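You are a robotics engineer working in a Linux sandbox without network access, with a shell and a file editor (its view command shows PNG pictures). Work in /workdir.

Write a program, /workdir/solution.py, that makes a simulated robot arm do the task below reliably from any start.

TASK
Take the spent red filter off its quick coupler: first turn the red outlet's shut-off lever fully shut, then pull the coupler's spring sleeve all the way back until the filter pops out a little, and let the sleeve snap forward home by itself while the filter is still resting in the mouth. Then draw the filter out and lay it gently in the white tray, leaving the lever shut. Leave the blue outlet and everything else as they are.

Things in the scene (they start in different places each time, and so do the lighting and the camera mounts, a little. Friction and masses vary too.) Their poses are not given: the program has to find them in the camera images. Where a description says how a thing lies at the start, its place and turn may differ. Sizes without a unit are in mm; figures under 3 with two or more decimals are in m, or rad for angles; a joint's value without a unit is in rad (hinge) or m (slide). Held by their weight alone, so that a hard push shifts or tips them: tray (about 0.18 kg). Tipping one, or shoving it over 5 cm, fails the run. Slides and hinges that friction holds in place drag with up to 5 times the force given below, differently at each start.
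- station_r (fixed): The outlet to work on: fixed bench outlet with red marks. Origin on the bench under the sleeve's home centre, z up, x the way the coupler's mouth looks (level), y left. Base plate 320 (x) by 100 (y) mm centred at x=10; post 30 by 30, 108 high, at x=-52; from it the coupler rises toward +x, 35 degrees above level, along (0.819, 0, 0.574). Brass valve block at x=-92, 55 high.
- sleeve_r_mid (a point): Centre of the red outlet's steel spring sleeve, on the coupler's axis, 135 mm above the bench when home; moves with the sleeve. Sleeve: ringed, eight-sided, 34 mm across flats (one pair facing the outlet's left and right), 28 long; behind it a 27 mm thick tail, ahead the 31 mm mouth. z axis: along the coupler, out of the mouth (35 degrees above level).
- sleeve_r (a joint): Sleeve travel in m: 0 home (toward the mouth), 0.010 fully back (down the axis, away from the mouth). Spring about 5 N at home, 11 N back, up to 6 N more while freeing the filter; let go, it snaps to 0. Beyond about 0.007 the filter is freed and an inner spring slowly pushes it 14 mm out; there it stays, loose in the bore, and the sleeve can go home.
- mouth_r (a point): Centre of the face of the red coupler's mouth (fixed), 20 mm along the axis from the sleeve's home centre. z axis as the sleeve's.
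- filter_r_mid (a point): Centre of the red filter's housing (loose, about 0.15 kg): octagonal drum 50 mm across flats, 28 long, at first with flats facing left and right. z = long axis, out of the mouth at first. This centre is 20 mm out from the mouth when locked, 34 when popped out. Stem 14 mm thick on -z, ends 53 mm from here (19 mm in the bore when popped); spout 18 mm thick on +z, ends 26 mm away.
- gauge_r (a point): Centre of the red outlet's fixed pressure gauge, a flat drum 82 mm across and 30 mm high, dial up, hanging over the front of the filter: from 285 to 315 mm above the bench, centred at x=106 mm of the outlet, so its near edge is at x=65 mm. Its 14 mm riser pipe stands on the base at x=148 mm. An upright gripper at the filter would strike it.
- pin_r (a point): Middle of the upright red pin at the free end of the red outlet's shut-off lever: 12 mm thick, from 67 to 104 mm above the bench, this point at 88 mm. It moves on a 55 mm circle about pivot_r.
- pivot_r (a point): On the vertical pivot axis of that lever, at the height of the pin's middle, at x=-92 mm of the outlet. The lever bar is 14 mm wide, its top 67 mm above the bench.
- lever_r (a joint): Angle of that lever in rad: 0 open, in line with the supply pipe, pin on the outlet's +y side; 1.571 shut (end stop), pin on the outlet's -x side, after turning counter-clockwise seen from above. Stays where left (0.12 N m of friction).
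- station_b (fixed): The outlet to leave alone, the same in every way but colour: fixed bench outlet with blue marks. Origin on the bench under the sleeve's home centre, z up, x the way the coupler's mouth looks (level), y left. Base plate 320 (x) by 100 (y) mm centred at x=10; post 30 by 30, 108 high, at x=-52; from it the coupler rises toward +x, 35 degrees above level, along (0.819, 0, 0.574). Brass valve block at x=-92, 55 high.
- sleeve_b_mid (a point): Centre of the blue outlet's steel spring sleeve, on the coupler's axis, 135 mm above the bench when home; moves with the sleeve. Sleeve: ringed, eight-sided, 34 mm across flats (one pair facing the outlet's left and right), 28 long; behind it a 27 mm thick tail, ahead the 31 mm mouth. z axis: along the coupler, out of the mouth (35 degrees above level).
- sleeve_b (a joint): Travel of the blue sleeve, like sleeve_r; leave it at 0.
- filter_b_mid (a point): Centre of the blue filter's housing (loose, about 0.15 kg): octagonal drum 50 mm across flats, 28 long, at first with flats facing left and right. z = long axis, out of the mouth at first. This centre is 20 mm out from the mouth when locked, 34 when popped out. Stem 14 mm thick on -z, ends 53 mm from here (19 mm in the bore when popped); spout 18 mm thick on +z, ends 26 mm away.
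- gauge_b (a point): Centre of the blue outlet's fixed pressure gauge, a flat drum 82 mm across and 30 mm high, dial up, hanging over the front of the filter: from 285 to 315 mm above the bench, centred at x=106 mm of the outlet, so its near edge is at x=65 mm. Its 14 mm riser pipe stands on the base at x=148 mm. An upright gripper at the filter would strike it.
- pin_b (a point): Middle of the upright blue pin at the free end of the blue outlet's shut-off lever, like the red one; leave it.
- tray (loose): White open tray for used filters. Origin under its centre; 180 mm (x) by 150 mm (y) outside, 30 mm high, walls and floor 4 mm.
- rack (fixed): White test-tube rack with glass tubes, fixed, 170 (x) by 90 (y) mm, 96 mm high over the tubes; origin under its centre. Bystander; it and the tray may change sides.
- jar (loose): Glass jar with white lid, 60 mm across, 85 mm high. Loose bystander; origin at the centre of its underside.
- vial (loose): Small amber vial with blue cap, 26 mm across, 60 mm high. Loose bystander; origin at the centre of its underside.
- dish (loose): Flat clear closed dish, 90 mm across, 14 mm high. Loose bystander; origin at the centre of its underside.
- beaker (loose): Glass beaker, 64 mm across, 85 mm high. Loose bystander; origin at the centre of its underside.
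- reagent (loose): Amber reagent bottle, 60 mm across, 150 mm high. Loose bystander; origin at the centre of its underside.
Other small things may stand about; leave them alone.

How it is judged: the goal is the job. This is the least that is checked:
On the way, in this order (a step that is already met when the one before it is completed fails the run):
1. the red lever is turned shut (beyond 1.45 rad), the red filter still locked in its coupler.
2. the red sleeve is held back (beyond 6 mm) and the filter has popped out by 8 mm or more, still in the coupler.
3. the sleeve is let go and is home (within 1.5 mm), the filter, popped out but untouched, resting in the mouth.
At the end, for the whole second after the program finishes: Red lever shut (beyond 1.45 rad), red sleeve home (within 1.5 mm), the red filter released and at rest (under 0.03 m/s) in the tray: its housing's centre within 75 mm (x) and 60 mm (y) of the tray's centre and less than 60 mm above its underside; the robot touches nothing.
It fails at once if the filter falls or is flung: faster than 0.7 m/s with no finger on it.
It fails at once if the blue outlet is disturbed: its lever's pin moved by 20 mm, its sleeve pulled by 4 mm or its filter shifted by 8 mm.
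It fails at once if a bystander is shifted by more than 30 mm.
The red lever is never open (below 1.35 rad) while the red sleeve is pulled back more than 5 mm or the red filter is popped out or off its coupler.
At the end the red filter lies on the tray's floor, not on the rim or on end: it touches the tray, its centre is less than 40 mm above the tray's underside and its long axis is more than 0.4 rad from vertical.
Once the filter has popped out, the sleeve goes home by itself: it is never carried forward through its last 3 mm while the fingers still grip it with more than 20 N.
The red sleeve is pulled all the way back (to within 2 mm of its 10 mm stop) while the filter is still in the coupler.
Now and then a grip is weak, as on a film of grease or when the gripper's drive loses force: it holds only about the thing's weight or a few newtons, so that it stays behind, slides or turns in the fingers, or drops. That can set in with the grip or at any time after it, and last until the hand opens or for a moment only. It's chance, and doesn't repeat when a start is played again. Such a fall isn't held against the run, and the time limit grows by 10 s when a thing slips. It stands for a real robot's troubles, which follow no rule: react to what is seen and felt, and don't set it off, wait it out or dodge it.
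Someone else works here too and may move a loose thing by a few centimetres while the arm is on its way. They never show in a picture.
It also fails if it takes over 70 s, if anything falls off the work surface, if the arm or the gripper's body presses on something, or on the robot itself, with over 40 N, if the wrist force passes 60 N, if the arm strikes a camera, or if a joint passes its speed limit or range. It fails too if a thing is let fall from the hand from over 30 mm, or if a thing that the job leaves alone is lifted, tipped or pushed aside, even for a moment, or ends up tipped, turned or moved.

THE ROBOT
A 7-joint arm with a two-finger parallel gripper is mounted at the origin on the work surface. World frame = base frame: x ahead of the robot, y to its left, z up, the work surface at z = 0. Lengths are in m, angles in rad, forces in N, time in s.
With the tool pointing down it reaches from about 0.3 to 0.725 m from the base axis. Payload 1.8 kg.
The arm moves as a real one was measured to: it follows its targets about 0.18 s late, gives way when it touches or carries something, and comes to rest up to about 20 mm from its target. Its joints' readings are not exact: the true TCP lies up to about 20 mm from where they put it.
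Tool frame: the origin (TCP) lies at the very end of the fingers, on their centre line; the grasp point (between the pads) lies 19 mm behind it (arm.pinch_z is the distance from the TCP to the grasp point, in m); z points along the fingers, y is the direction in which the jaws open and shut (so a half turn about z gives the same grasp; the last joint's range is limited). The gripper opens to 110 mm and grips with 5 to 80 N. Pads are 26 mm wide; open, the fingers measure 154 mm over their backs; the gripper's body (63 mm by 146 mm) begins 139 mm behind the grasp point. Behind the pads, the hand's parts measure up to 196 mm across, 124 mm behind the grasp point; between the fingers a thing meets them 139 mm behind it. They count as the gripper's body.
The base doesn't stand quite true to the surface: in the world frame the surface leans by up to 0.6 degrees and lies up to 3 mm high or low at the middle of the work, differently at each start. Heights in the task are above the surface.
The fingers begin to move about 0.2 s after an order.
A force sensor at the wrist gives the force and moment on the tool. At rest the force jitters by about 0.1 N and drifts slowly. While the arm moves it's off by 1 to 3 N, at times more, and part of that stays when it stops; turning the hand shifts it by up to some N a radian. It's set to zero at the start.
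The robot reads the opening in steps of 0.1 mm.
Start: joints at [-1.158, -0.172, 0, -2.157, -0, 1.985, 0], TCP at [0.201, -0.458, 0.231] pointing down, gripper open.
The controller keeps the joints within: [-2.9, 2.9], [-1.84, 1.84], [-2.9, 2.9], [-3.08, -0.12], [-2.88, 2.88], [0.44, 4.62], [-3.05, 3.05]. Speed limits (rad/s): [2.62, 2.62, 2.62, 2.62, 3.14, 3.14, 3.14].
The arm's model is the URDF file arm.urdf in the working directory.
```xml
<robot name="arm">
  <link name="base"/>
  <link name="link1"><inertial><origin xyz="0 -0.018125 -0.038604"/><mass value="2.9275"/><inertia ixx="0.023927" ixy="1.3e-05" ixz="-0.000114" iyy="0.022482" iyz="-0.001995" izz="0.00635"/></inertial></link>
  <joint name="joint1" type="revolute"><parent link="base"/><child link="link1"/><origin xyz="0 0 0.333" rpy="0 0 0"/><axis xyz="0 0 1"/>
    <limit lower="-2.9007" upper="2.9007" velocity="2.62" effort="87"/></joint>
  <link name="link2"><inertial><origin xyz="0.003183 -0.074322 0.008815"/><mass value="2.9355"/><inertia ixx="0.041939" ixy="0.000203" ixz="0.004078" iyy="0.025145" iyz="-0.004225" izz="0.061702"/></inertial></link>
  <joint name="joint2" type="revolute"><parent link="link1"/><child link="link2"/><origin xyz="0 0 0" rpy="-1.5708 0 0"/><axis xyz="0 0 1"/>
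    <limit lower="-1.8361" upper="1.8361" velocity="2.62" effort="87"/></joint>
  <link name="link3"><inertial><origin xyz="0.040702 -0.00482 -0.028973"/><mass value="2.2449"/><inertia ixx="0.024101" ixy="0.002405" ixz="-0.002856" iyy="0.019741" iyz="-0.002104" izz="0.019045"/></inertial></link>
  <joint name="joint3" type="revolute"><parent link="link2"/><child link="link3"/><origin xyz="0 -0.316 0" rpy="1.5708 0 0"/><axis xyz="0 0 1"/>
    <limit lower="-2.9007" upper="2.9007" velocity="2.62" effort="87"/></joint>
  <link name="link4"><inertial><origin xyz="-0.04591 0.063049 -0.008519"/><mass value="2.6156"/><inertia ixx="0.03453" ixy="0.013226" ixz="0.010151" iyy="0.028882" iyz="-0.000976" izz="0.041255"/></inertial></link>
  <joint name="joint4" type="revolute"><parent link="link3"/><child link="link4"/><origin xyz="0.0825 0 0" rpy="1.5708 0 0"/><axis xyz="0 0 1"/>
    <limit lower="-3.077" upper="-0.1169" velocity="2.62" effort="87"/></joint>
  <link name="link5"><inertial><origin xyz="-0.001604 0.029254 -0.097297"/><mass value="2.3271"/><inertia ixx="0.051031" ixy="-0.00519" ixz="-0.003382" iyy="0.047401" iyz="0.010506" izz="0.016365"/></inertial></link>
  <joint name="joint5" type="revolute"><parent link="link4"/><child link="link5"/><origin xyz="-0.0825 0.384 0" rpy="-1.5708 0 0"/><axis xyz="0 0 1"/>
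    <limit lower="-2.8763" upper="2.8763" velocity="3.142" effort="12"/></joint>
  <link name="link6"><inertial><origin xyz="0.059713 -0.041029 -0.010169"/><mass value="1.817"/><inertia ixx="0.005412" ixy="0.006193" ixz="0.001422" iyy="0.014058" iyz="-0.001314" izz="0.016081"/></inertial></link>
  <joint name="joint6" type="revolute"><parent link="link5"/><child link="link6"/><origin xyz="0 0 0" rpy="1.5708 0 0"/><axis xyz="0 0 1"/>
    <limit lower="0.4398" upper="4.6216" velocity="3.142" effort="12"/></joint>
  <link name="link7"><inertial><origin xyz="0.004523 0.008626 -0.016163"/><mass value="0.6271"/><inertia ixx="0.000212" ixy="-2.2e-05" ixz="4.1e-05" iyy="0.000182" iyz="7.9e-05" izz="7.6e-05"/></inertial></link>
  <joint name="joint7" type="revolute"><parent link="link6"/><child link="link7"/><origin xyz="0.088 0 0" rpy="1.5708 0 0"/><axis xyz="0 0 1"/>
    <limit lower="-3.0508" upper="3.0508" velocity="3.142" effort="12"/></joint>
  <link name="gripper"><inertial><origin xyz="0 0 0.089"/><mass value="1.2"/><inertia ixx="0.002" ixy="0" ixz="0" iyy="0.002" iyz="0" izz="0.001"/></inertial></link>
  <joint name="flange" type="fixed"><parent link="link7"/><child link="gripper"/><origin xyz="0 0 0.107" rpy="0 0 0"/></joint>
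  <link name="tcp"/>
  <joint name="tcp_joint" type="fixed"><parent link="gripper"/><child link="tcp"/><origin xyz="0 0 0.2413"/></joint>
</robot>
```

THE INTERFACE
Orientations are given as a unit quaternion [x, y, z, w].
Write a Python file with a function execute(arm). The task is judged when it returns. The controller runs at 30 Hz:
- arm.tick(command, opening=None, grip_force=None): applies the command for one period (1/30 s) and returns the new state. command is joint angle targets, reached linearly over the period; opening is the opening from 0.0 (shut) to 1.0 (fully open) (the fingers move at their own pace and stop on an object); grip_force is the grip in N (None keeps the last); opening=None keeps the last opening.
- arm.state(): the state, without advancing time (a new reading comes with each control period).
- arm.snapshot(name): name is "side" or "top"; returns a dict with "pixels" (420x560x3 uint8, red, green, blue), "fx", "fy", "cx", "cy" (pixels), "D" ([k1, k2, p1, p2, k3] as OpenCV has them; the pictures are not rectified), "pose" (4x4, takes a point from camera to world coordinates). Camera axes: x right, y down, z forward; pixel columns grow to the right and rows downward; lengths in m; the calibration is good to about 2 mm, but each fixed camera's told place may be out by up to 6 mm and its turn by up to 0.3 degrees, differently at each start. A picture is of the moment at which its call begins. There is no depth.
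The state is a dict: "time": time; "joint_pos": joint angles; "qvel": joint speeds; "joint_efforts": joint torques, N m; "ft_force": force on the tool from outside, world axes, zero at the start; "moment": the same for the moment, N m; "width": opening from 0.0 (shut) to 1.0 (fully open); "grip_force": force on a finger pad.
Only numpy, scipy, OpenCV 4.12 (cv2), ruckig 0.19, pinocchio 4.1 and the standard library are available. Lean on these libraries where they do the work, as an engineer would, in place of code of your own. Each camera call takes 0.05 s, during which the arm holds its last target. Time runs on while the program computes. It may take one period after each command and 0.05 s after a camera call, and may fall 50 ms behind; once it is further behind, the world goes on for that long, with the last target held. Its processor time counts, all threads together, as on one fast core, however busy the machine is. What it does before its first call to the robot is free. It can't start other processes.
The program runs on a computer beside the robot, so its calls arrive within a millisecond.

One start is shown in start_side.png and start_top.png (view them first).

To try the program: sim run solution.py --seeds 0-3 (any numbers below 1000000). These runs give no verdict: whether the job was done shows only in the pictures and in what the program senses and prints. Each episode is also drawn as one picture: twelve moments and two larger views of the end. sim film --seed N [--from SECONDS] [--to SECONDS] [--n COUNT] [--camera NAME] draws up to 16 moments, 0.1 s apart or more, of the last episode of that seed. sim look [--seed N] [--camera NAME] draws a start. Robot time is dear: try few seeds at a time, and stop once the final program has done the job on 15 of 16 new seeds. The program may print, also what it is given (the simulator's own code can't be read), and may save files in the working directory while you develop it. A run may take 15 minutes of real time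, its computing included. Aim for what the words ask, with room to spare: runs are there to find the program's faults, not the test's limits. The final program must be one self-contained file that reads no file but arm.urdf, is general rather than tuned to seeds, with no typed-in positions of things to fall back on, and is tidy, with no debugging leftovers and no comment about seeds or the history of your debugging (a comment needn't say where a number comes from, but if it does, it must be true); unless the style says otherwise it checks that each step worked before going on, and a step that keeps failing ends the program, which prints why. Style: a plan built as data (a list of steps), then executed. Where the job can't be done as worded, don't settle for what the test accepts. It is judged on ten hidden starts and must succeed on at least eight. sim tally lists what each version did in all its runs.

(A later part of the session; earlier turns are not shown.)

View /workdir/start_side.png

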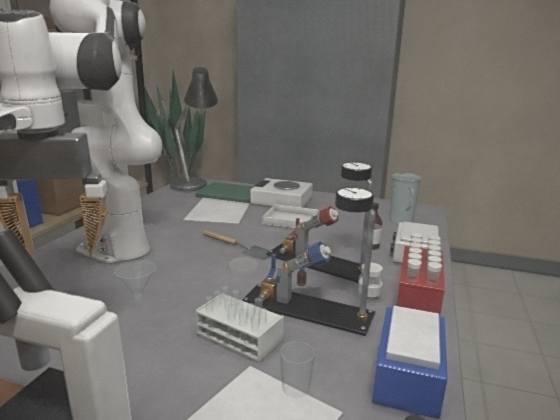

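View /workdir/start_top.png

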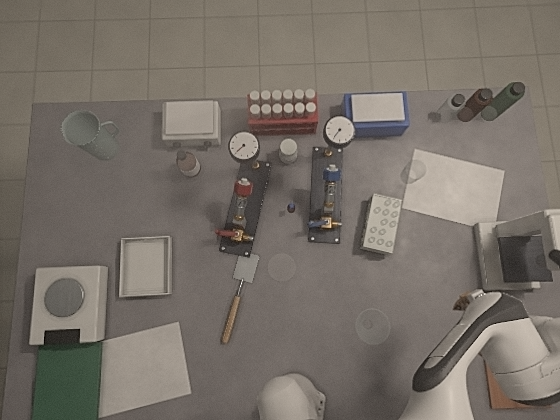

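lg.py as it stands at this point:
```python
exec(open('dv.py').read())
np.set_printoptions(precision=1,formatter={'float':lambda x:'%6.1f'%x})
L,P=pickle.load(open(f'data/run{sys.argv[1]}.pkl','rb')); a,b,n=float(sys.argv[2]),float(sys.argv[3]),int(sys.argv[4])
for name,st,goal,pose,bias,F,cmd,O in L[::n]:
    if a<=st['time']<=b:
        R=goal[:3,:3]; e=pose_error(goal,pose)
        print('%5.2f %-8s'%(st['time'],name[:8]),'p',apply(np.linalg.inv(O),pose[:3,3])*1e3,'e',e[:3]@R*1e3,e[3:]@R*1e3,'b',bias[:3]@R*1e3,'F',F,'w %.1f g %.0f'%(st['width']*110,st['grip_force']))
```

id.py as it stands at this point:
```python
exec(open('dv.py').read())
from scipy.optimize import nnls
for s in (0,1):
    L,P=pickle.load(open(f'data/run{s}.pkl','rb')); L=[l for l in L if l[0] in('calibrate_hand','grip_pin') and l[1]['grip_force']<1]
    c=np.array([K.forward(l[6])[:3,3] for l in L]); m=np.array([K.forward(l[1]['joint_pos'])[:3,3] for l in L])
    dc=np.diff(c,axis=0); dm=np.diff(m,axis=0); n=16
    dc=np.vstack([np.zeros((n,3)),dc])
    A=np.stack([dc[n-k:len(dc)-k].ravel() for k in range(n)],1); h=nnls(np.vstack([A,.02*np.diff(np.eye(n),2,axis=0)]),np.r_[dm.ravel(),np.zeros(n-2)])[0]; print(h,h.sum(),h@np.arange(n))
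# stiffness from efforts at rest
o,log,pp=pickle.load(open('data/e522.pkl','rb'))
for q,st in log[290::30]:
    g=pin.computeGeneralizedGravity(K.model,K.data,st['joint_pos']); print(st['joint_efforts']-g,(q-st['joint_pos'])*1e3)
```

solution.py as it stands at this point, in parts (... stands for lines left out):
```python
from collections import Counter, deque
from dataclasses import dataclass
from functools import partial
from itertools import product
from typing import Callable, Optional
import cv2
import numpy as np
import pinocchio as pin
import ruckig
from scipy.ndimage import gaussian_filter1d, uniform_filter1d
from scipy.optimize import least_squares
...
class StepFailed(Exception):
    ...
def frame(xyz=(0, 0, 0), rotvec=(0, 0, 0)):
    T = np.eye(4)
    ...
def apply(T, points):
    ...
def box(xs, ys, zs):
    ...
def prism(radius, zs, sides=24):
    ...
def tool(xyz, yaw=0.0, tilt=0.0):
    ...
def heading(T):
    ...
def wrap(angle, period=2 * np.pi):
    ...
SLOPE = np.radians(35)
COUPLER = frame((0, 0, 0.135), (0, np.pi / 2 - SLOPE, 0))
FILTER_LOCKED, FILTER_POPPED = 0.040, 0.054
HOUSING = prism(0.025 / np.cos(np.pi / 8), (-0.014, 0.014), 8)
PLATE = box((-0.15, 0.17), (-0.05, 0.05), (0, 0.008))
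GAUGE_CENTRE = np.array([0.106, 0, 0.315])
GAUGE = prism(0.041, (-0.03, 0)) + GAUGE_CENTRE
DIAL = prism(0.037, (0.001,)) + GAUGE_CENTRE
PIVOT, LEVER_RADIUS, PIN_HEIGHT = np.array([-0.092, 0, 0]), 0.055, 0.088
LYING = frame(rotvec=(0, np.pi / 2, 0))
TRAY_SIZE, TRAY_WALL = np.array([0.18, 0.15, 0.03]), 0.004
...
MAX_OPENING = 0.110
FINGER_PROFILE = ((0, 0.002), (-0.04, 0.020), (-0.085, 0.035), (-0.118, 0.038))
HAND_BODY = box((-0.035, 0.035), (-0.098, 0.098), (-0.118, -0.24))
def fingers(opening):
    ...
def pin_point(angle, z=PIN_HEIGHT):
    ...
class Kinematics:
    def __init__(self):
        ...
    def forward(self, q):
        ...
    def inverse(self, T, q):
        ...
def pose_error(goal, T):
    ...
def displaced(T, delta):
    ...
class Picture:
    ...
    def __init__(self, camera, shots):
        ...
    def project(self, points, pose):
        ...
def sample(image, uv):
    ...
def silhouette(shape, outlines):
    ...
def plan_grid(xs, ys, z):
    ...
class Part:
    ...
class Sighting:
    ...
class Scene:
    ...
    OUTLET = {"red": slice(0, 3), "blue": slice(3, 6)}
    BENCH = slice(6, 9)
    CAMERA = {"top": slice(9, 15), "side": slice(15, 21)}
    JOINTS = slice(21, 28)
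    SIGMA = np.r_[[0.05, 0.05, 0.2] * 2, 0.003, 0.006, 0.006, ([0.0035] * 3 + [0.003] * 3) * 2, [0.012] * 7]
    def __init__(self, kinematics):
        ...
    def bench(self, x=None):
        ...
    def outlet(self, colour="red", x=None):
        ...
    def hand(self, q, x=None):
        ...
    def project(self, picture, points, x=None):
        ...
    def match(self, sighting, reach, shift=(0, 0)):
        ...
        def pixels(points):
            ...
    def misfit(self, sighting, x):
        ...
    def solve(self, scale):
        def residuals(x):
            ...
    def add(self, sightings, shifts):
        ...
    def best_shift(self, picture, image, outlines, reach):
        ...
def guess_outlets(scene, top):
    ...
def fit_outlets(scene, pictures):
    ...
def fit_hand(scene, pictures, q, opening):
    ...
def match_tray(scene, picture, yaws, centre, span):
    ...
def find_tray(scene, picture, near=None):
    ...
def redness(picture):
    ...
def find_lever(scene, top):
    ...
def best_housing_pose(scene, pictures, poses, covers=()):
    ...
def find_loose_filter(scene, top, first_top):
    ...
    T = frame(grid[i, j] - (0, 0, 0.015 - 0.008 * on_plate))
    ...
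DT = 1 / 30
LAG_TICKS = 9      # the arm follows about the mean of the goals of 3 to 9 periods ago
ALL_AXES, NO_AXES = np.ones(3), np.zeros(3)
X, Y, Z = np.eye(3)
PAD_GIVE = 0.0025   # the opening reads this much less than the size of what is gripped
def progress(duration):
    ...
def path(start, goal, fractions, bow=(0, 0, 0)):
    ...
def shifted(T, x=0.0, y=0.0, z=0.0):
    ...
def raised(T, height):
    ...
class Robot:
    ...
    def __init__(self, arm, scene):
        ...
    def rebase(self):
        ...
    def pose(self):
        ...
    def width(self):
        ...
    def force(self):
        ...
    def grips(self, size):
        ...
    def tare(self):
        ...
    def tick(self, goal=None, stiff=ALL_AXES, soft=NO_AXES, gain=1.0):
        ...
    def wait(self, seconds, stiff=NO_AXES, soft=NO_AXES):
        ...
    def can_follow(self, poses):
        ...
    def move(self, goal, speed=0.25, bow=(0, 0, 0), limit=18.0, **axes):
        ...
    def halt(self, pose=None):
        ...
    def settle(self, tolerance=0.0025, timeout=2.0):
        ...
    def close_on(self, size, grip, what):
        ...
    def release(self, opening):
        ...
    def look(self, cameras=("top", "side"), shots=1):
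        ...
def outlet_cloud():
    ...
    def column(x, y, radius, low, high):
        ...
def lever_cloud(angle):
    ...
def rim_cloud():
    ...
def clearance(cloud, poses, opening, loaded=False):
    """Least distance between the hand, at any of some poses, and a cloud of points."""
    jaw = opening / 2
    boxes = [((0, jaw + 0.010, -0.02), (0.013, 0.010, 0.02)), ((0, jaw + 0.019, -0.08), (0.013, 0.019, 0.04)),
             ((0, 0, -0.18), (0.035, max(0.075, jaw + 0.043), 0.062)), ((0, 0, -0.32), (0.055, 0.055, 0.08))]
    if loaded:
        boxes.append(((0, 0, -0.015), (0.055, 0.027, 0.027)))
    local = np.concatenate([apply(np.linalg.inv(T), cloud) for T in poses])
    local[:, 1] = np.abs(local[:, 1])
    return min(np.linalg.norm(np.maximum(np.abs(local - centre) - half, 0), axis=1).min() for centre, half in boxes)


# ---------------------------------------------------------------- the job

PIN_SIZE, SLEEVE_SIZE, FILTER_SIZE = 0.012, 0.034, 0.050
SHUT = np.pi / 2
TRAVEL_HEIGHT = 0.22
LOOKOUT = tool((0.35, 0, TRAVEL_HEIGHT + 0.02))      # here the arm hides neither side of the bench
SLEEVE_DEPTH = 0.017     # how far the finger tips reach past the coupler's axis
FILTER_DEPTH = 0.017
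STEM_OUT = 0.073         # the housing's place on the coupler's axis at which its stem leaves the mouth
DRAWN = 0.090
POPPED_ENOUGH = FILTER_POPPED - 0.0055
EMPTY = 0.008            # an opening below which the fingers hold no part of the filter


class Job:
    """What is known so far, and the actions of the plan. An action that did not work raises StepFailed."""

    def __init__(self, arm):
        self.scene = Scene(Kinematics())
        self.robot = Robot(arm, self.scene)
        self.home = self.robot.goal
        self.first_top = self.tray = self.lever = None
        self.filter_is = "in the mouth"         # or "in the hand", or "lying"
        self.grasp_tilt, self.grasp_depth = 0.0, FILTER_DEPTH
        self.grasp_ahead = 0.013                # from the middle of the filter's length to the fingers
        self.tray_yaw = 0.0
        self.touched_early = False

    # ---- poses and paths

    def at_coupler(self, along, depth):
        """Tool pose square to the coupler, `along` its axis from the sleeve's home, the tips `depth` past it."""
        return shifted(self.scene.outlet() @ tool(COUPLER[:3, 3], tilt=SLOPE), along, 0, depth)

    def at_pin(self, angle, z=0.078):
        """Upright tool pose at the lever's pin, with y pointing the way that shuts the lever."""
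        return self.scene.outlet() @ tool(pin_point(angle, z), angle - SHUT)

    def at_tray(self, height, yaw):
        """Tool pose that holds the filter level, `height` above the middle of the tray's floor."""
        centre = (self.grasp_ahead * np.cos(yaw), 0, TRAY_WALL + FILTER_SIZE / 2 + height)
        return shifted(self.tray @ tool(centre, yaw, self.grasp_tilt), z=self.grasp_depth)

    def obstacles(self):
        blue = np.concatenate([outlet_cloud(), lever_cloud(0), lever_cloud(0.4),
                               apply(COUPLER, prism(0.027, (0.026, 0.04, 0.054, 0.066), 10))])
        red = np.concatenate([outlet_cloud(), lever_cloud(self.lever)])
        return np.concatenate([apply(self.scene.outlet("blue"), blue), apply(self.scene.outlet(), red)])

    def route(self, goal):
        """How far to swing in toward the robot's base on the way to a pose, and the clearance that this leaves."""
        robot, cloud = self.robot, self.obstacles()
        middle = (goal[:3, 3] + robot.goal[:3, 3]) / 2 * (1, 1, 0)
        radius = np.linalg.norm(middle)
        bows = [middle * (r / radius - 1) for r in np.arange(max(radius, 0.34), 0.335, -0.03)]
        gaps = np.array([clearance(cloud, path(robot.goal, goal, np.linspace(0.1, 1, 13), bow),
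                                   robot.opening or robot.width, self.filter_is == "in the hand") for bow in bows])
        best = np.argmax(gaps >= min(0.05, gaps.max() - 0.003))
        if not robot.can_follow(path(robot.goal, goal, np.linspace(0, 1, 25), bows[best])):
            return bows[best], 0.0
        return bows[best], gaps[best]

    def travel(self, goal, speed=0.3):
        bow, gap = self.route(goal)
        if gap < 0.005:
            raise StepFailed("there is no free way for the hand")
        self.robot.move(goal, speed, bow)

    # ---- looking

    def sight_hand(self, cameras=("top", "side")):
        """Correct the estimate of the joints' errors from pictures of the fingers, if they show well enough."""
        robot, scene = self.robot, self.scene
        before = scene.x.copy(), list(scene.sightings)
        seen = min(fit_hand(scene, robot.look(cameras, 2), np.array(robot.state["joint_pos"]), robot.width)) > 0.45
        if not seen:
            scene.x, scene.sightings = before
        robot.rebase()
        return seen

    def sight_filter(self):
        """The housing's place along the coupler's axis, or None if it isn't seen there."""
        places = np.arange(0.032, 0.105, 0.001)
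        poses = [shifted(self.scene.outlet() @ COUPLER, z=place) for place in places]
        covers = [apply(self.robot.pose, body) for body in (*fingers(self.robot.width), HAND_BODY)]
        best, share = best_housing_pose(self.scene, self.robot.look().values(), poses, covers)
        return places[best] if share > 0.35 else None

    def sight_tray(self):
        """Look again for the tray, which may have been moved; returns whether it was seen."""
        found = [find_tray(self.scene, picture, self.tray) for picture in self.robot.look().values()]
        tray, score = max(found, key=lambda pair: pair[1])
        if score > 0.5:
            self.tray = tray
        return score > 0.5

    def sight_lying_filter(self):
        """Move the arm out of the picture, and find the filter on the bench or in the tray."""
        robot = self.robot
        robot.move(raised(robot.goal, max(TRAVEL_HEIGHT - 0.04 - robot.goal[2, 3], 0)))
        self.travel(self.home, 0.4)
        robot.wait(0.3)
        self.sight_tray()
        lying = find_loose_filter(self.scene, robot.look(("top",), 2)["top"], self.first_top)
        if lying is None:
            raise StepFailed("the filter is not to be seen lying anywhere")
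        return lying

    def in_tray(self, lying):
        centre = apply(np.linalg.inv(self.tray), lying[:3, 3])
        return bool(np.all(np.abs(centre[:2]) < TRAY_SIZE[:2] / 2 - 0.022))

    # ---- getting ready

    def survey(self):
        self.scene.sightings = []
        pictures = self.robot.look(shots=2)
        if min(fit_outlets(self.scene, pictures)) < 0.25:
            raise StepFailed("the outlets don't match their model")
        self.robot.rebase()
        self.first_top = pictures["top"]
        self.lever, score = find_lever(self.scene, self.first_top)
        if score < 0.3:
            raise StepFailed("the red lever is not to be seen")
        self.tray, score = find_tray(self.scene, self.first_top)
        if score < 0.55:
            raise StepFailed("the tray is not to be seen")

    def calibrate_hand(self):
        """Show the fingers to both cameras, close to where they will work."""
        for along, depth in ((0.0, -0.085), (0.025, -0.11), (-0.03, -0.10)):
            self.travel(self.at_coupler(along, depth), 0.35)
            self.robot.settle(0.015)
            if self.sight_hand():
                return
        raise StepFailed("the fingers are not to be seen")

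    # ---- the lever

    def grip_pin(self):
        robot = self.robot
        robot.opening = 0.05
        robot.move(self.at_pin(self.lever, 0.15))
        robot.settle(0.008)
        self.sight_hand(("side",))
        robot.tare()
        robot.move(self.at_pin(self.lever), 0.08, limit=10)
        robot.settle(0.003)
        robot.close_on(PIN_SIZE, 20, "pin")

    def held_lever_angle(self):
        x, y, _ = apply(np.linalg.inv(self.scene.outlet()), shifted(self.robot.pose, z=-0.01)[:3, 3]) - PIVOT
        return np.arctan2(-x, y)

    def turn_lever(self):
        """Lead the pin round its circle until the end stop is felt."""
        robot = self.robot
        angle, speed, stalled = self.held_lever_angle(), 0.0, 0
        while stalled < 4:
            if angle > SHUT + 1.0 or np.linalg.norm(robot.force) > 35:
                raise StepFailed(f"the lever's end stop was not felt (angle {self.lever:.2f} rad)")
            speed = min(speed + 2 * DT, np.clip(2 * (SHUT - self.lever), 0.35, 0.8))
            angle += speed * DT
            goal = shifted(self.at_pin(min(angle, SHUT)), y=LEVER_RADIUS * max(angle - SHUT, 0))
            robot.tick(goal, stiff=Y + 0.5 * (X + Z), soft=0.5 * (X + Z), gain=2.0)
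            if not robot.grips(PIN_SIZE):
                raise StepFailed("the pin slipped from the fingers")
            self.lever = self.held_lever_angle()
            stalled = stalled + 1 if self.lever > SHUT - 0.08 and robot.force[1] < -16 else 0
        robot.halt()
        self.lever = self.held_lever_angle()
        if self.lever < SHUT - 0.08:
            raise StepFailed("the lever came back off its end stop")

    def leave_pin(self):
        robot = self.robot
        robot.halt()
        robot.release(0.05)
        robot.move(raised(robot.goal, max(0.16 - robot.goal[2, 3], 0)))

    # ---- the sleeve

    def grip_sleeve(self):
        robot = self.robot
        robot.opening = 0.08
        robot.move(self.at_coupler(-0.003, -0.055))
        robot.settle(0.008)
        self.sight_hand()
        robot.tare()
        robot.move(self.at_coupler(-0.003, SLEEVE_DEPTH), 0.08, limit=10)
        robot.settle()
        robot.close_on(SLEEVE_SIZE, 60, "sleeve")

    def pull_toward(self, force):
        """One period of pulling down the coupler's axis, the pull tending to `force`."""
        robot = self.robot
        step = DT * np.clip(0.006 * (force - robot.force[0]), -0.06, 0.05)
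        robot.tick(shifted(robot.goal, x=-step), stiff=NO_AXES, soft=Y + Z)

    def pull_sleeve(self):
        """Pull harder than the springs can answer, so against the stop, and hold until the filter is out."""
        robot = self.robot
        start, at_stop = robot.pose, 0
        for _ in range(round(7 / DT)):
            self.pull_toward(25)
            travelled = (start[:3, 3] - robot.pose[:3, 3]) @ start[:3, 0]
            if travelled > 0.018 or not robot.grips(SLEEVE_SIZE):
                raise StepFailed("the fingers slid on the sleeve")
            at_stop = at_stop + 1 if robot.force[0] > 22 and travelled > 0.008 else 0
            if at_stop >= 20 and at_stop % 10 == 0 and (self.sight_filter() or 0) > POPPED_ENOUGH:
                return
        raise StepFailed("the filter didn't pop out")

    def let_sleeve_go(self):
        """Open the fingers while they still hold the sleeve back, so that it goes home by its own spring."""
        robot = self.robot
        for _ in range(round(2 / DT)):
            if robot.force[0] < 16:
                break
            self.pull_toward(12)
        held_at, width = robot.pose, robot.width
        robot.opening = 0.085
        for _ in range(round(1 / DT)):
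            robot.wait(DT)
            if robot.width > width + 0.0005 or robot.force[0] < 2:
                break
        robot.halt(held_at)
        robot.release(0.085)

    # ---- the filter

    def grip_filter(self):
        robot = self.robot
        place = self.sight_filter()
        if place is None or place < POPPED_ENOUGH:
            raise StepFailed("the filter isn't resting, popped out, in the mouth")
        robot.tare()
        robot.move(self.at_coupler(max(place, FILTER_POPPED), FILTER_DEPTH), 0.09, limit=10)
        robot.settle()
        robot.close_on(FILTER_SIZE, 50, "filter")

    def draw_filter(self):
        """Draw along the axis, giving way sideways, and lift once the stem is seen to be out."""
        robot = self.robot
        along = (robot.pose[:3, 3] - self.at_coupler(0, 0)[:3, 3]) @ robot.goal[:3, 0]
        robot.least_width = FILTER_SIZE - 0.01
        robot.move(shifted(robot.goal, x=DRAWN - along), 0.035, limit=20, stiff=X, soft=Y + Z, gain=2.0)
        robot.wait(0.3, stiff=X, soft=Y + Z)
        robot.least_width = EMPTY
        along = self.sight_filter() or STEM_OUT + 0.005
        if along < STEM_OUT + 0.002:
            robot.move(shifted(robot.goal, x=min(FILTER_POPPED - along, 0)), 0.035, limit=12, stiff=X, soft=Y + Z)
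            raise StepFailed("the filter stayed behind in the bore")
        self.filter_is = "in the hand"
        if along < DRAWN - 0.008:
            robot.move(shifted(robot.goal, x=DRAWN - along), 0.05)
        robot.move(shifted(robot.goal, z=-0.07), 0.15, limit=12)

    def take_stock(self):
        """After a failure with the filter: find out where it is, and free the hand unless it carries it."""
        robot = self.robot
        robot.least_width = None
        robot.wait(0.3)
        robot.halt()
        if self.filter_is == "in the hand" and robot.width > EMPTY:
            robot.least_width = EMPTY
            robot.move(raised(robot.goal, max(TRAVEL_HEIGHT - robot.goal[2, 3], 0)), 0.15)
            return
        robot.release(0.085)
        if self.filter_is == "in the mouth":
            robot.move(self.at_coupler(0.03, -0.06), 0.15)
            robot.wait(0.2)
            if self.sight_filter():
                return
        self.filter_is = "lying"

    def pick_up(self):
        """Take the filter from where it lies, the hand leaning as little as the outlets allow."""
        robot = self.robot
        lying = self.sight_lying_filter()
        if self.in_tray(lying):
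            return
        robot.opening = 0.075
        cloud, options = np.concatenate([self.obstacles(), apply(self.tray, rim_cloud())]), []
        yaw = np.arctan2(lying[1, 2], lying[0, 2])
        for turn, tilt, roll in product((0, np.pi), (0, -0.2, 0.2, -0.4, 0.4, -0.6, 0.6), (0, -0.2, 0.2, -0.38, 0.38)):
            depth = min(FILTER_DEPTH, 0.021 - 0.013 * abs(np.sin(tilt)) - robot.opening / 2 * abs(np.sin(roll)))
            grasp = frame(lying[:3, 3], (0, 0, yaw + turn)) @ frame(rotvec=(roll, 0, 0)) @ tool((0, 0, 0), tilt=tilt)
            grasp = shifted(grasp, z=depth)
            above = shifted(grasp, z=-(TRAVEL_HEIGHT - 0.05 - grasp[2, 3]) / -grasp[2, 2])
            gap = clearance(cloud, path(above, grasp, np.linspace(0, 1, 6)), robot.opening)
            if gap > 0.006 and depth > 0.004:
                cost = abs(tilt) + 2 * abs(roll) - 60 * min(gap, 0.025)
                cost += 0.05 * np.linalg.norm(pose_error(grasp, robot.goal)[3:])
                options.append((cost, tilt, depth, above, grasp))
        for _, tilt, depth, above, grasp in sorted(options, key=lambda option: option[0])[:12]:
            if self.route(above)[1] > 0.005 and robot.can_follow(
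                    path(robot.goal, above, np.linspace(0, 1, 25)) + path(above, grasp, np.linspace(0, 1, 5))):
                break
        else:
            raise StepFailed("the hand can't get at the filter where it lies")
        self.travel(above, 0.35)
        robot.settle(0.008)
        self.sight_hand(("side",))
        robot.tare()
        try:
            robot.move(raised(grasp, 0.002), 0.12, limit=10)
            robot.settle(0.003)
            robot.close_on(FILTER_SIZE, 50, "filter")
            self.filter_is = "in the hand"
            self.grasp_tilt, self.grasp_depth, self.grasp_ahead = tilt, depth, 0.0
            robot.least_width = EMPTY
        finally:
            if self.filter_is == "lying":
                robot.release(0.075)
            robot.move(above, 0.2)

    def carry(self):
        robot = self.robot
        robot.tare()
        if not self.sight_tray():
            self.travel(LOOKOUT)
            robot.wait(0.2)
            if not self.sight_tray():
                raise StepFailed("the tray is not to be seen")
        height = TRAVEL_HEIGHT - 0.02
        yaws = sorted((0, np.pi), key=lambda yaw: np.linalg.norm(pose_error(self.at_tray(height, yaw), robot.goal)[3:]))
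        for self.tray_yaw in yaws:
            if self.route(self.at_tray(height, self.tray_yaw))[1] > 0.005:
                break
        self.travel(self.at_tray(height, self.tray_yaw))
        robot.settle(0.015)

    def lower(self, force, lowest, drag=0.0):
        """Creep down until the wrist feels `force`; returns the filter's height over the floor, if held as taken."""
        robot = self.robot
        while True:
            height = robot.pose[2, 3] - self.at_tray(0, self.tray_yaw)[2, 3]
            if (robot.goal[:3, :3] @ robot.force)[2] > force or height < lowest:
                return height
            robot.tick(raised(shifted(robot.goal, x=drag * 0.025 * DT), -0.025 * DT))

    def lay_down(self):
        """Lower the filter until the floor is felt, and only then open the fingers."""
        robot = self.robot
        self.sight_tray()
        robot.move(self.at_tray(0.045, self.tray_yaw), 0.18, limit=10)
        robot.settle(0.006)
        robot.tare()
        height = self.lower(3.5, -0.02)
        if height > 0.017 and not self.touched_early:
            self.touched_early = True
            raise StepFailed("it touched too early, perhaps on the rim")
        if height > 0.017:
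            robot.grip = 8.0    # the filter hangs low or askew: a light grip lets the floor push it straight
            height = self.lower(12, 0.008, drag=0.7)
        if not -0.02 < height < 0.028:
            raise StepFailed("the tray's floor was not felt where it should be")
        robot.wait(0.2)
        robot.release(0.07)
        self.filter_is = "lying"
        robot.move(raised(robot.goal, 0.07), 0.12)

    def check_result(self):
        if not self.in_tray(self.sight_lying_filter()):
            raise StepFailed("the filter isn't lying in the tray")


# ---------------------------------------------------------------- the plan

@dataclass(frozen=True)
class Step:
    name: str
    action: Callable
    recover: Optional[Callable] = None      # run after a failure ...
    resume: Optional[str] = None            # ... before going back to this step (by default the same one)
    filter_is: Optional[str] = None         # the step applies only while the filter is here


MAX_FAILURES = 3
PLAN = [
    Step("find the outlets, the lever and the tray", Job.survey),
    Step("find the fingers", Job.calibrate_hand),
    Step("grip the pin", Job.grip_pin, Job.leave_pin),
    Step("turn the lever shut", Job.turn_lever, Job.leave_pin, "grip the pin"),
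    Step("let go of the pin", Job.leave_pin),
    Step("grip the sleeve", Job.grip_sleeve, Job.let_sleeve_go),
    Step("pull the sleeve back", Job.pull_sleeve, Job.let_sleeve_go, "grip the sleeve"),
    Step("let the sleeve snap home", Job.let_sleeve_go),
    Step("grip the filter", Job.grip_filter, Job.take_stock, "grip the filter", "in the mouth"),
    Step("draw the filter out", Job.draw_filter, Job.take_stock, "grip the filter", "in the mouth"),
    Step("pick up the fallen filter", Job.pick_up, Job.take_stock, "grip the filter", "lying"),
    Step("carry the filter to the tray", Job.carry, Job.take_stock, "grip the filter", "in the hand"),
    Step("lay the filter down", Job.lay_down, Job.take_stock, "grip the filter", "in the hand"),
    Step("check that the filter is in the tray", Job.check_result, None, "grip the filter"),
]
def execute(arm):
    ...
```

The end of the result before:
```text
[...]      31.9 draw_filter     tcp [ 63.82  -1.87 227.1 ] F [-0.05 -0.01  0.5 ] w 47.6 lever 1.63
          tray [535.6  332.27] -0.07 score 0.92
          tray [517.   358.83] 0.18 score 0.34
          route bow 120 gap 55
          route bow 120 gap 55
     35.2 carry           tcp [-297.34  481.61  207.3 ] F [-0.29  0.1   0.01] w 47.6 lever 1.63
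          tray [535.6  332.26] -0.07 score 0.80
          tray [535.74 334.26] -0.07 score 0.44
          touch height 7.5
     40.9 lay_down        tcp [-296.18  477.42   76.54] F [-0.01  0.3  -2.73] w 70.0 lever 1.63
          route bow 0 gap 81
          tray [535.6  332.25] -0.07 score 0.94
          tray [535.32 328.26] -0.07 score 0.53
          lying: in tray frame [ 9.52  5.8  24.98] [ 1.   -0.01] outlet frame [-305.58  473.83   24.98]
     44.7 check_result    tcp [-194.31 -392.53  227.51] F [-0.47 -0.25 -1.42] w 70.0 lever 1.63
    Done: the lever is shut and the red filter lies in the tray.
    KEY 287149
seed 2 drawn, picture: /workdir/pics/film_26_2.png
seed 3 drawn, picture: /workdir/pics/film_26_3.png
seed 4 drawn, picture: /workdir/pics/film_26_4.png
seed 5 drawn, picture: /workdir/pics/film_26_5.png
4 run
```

```bash
cd /workdir; python3 lg.py 2 21.3 23.3 2 | cut -c1-38,100-; cat > v8.py <<'E'
exec(open('dv.py').read())
rows=[]
for s in sys.argv[1:]:
    L,P=pickle.load(open(f'data/run{s}.pkl','rb')); sc=Scene(K); row=[]
    def get(n): 
        return {c:[p[3] for p in P if p[0]==n and p[1]==c][:2] for c in('top','side') if any(p[0]==n and p[1]==c for p in P)},[p for p in P if p[0]==n][0][2]
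    d,_=get('survey'); fit_outlets(sc,pics(d))
    for n in('calibrate_hand','grip_pin','grip_sleeve'):
        d,st=get(n); k=len(sc.sightings); print(s,n,fit_hand(sc,{c:Picture(c,d[c]) for c in d},st['joint_pos'],st['width']*.11))
        row+=[draw(sc,g,d[g.picture.camera][0]['pixels'],80,5) for g in sc.sightings[k:]]
    rows.append(np.hstack(row))
cv2.imwrite('o.png',np.vstack(rows))
E
python3 v8.py 2 4 5
```

View /workdir/o.png

```text
21.48 let_slee p [   0.2   -0.6  112.8 -0.4    5.3] F [  24.2    1.8    2.1] w 31.2 g 60
21.55 let_slee p [   0.3   -0.7  112.8 -0.4    5.3] F [  23.8    1.6    1.6] w 31.2 g 60
21.62 let_slee p [   0.3   -0.8  112.8 -0.4    5.4] F [  23.0    1.2    0.4] w 31.2 g 60
21.68 let_slee p [   0.4   -0.8  112.8 -0.4    5.4] F [  22.2    1.2   -0.7] w 31.2 g 60
21.75 let_slee p [   0.4   -0.8  112.8 -0.4    5.4] F [  20.9    1.4   -1.8] w 31.2 g 60
21.82 let_slee p [   0.5   -0.9  112.8 -0.4    5.3] F [  19.5    1.5   -2.7] w 31.2 g 60
21.88 let_slee p [   0.5   -0.9  112.9 -0.4    5.1] F [  18.7    1.4   -2.3] w 31.2 g 60
21.95 let_slee p [   0.6   -1.0  112.9 -0.4    5.1] F [  17.8    0.5   -0.9] w 31.2 g 60
22.02 let_slee p [   0.6   -1.1  112.9 -0.4    5.1] F [  16.8   -0.6    1.4] w 31.2 g 60
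22.08 let_slee p [   0.6   -1.1  112.9 -0.4    5.1] F [  16.0   -0.6    0.6] w 31.2 g 60
22.15 let_slee p [   0.6   -1.2  112.8 -0.4    5.1] F [  15.1    0.5   -2.8] w 31.2 g 60
22.22 let_slee p [   0.5   -1.2  112.8 -0.4    5.1] F [  14.5    0.6   -3.3] w 31.2 g 60
22.28 let_slee p [   0.5   -1.2  112.8 -0.4    5.1] F [  14.4    0.8   -3.4] w 31.2 g 60
22.35 let_slee p [  -0.3   -1.0  112.1 -0.4    5.1] F [   9.5    0.2   -1.8] w 36.0 g 0
22.53 let_slee p [ -14.1   -1.6   97.4  0.0    0.0] F [   1.6   -0.0   -0.1] w 82.3 g 0
22.60 let_slee p [ -12.7   -1.5   98.5  0.0    0.0] F [  -0.0    0.5    0.2] w 84.4 g 0
22.67 let_slee p [ -10.8   -0.9  100.3  0.0    0.0] F [   0.2    0.1   -0.3] w 84.9 g 0
22.73 let_slee p [  -9.3   -0.1  101.9  0.0    0.0] F [   0.4   -0.1   -0.5] w 85.0 g 0
22.80 let_slee p [  -8.4    0.5  102.9  0.0    0.0] F [   0.2    0.3   -0.5] w 85.0 g 0
22.87 let_slee p [  -8.0    0.8  103.3  0.0    0.0] F [   0.0   -0.0   -0.3] w 85.0 g 0
22.93 let_slee p [  -7.9    0.8  103.4  0.0    0.0] F [   0.1    0.1   -0.3] w 85.0 g 0
23.00 let_slee p [  -7.9    0.8  103.4  0.0    0.0] F [   0.1    0.1   -0.3] w 85.0 g 0
23.07 let_slee p [  -7.9    0.8  103.4  0.0    0.0] F [   0.0   -0.0   -0.2] w 85.0 g 0
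23.13 let_slee p [  -7.9    0.8  103.4  0.0    0.0] F [   0.0   -0.0   -0.3] w 85.0 g 0
23.30 grip_fil p [  -7.9    0.8  103.4  0.1   -0.1] F [   0.1    0.0    0.0] w 85.0 g 0
2 calibrate_hand [np.float64(0.8529411764705882), np.float64(0.9125)]
2 grip_pin [np.float64(0.704225352112676)]
2 grip_sleeve [np.float64(0.8181818181818182), np.float64(0.9500000000000001)]
4 calibrate_hand [np.float64(0.8333333333333334), np.float64(0.6292134831460674)]
4 grip_pin [np.float64(0.14666666666666667)]
4 grip_sleeve [np.float64(0.9047619047619048), np.float64(0.6593406593406593)]
5 calibrate_hand [np.float64(0.5714285714285714), np.float64(0.8796296296296298)]
5 grip_pin [np.float64(0.9111111111111111)]
5 grip_sleeve [np.float64(0.625), np.float64(0.963302752293578)]
```

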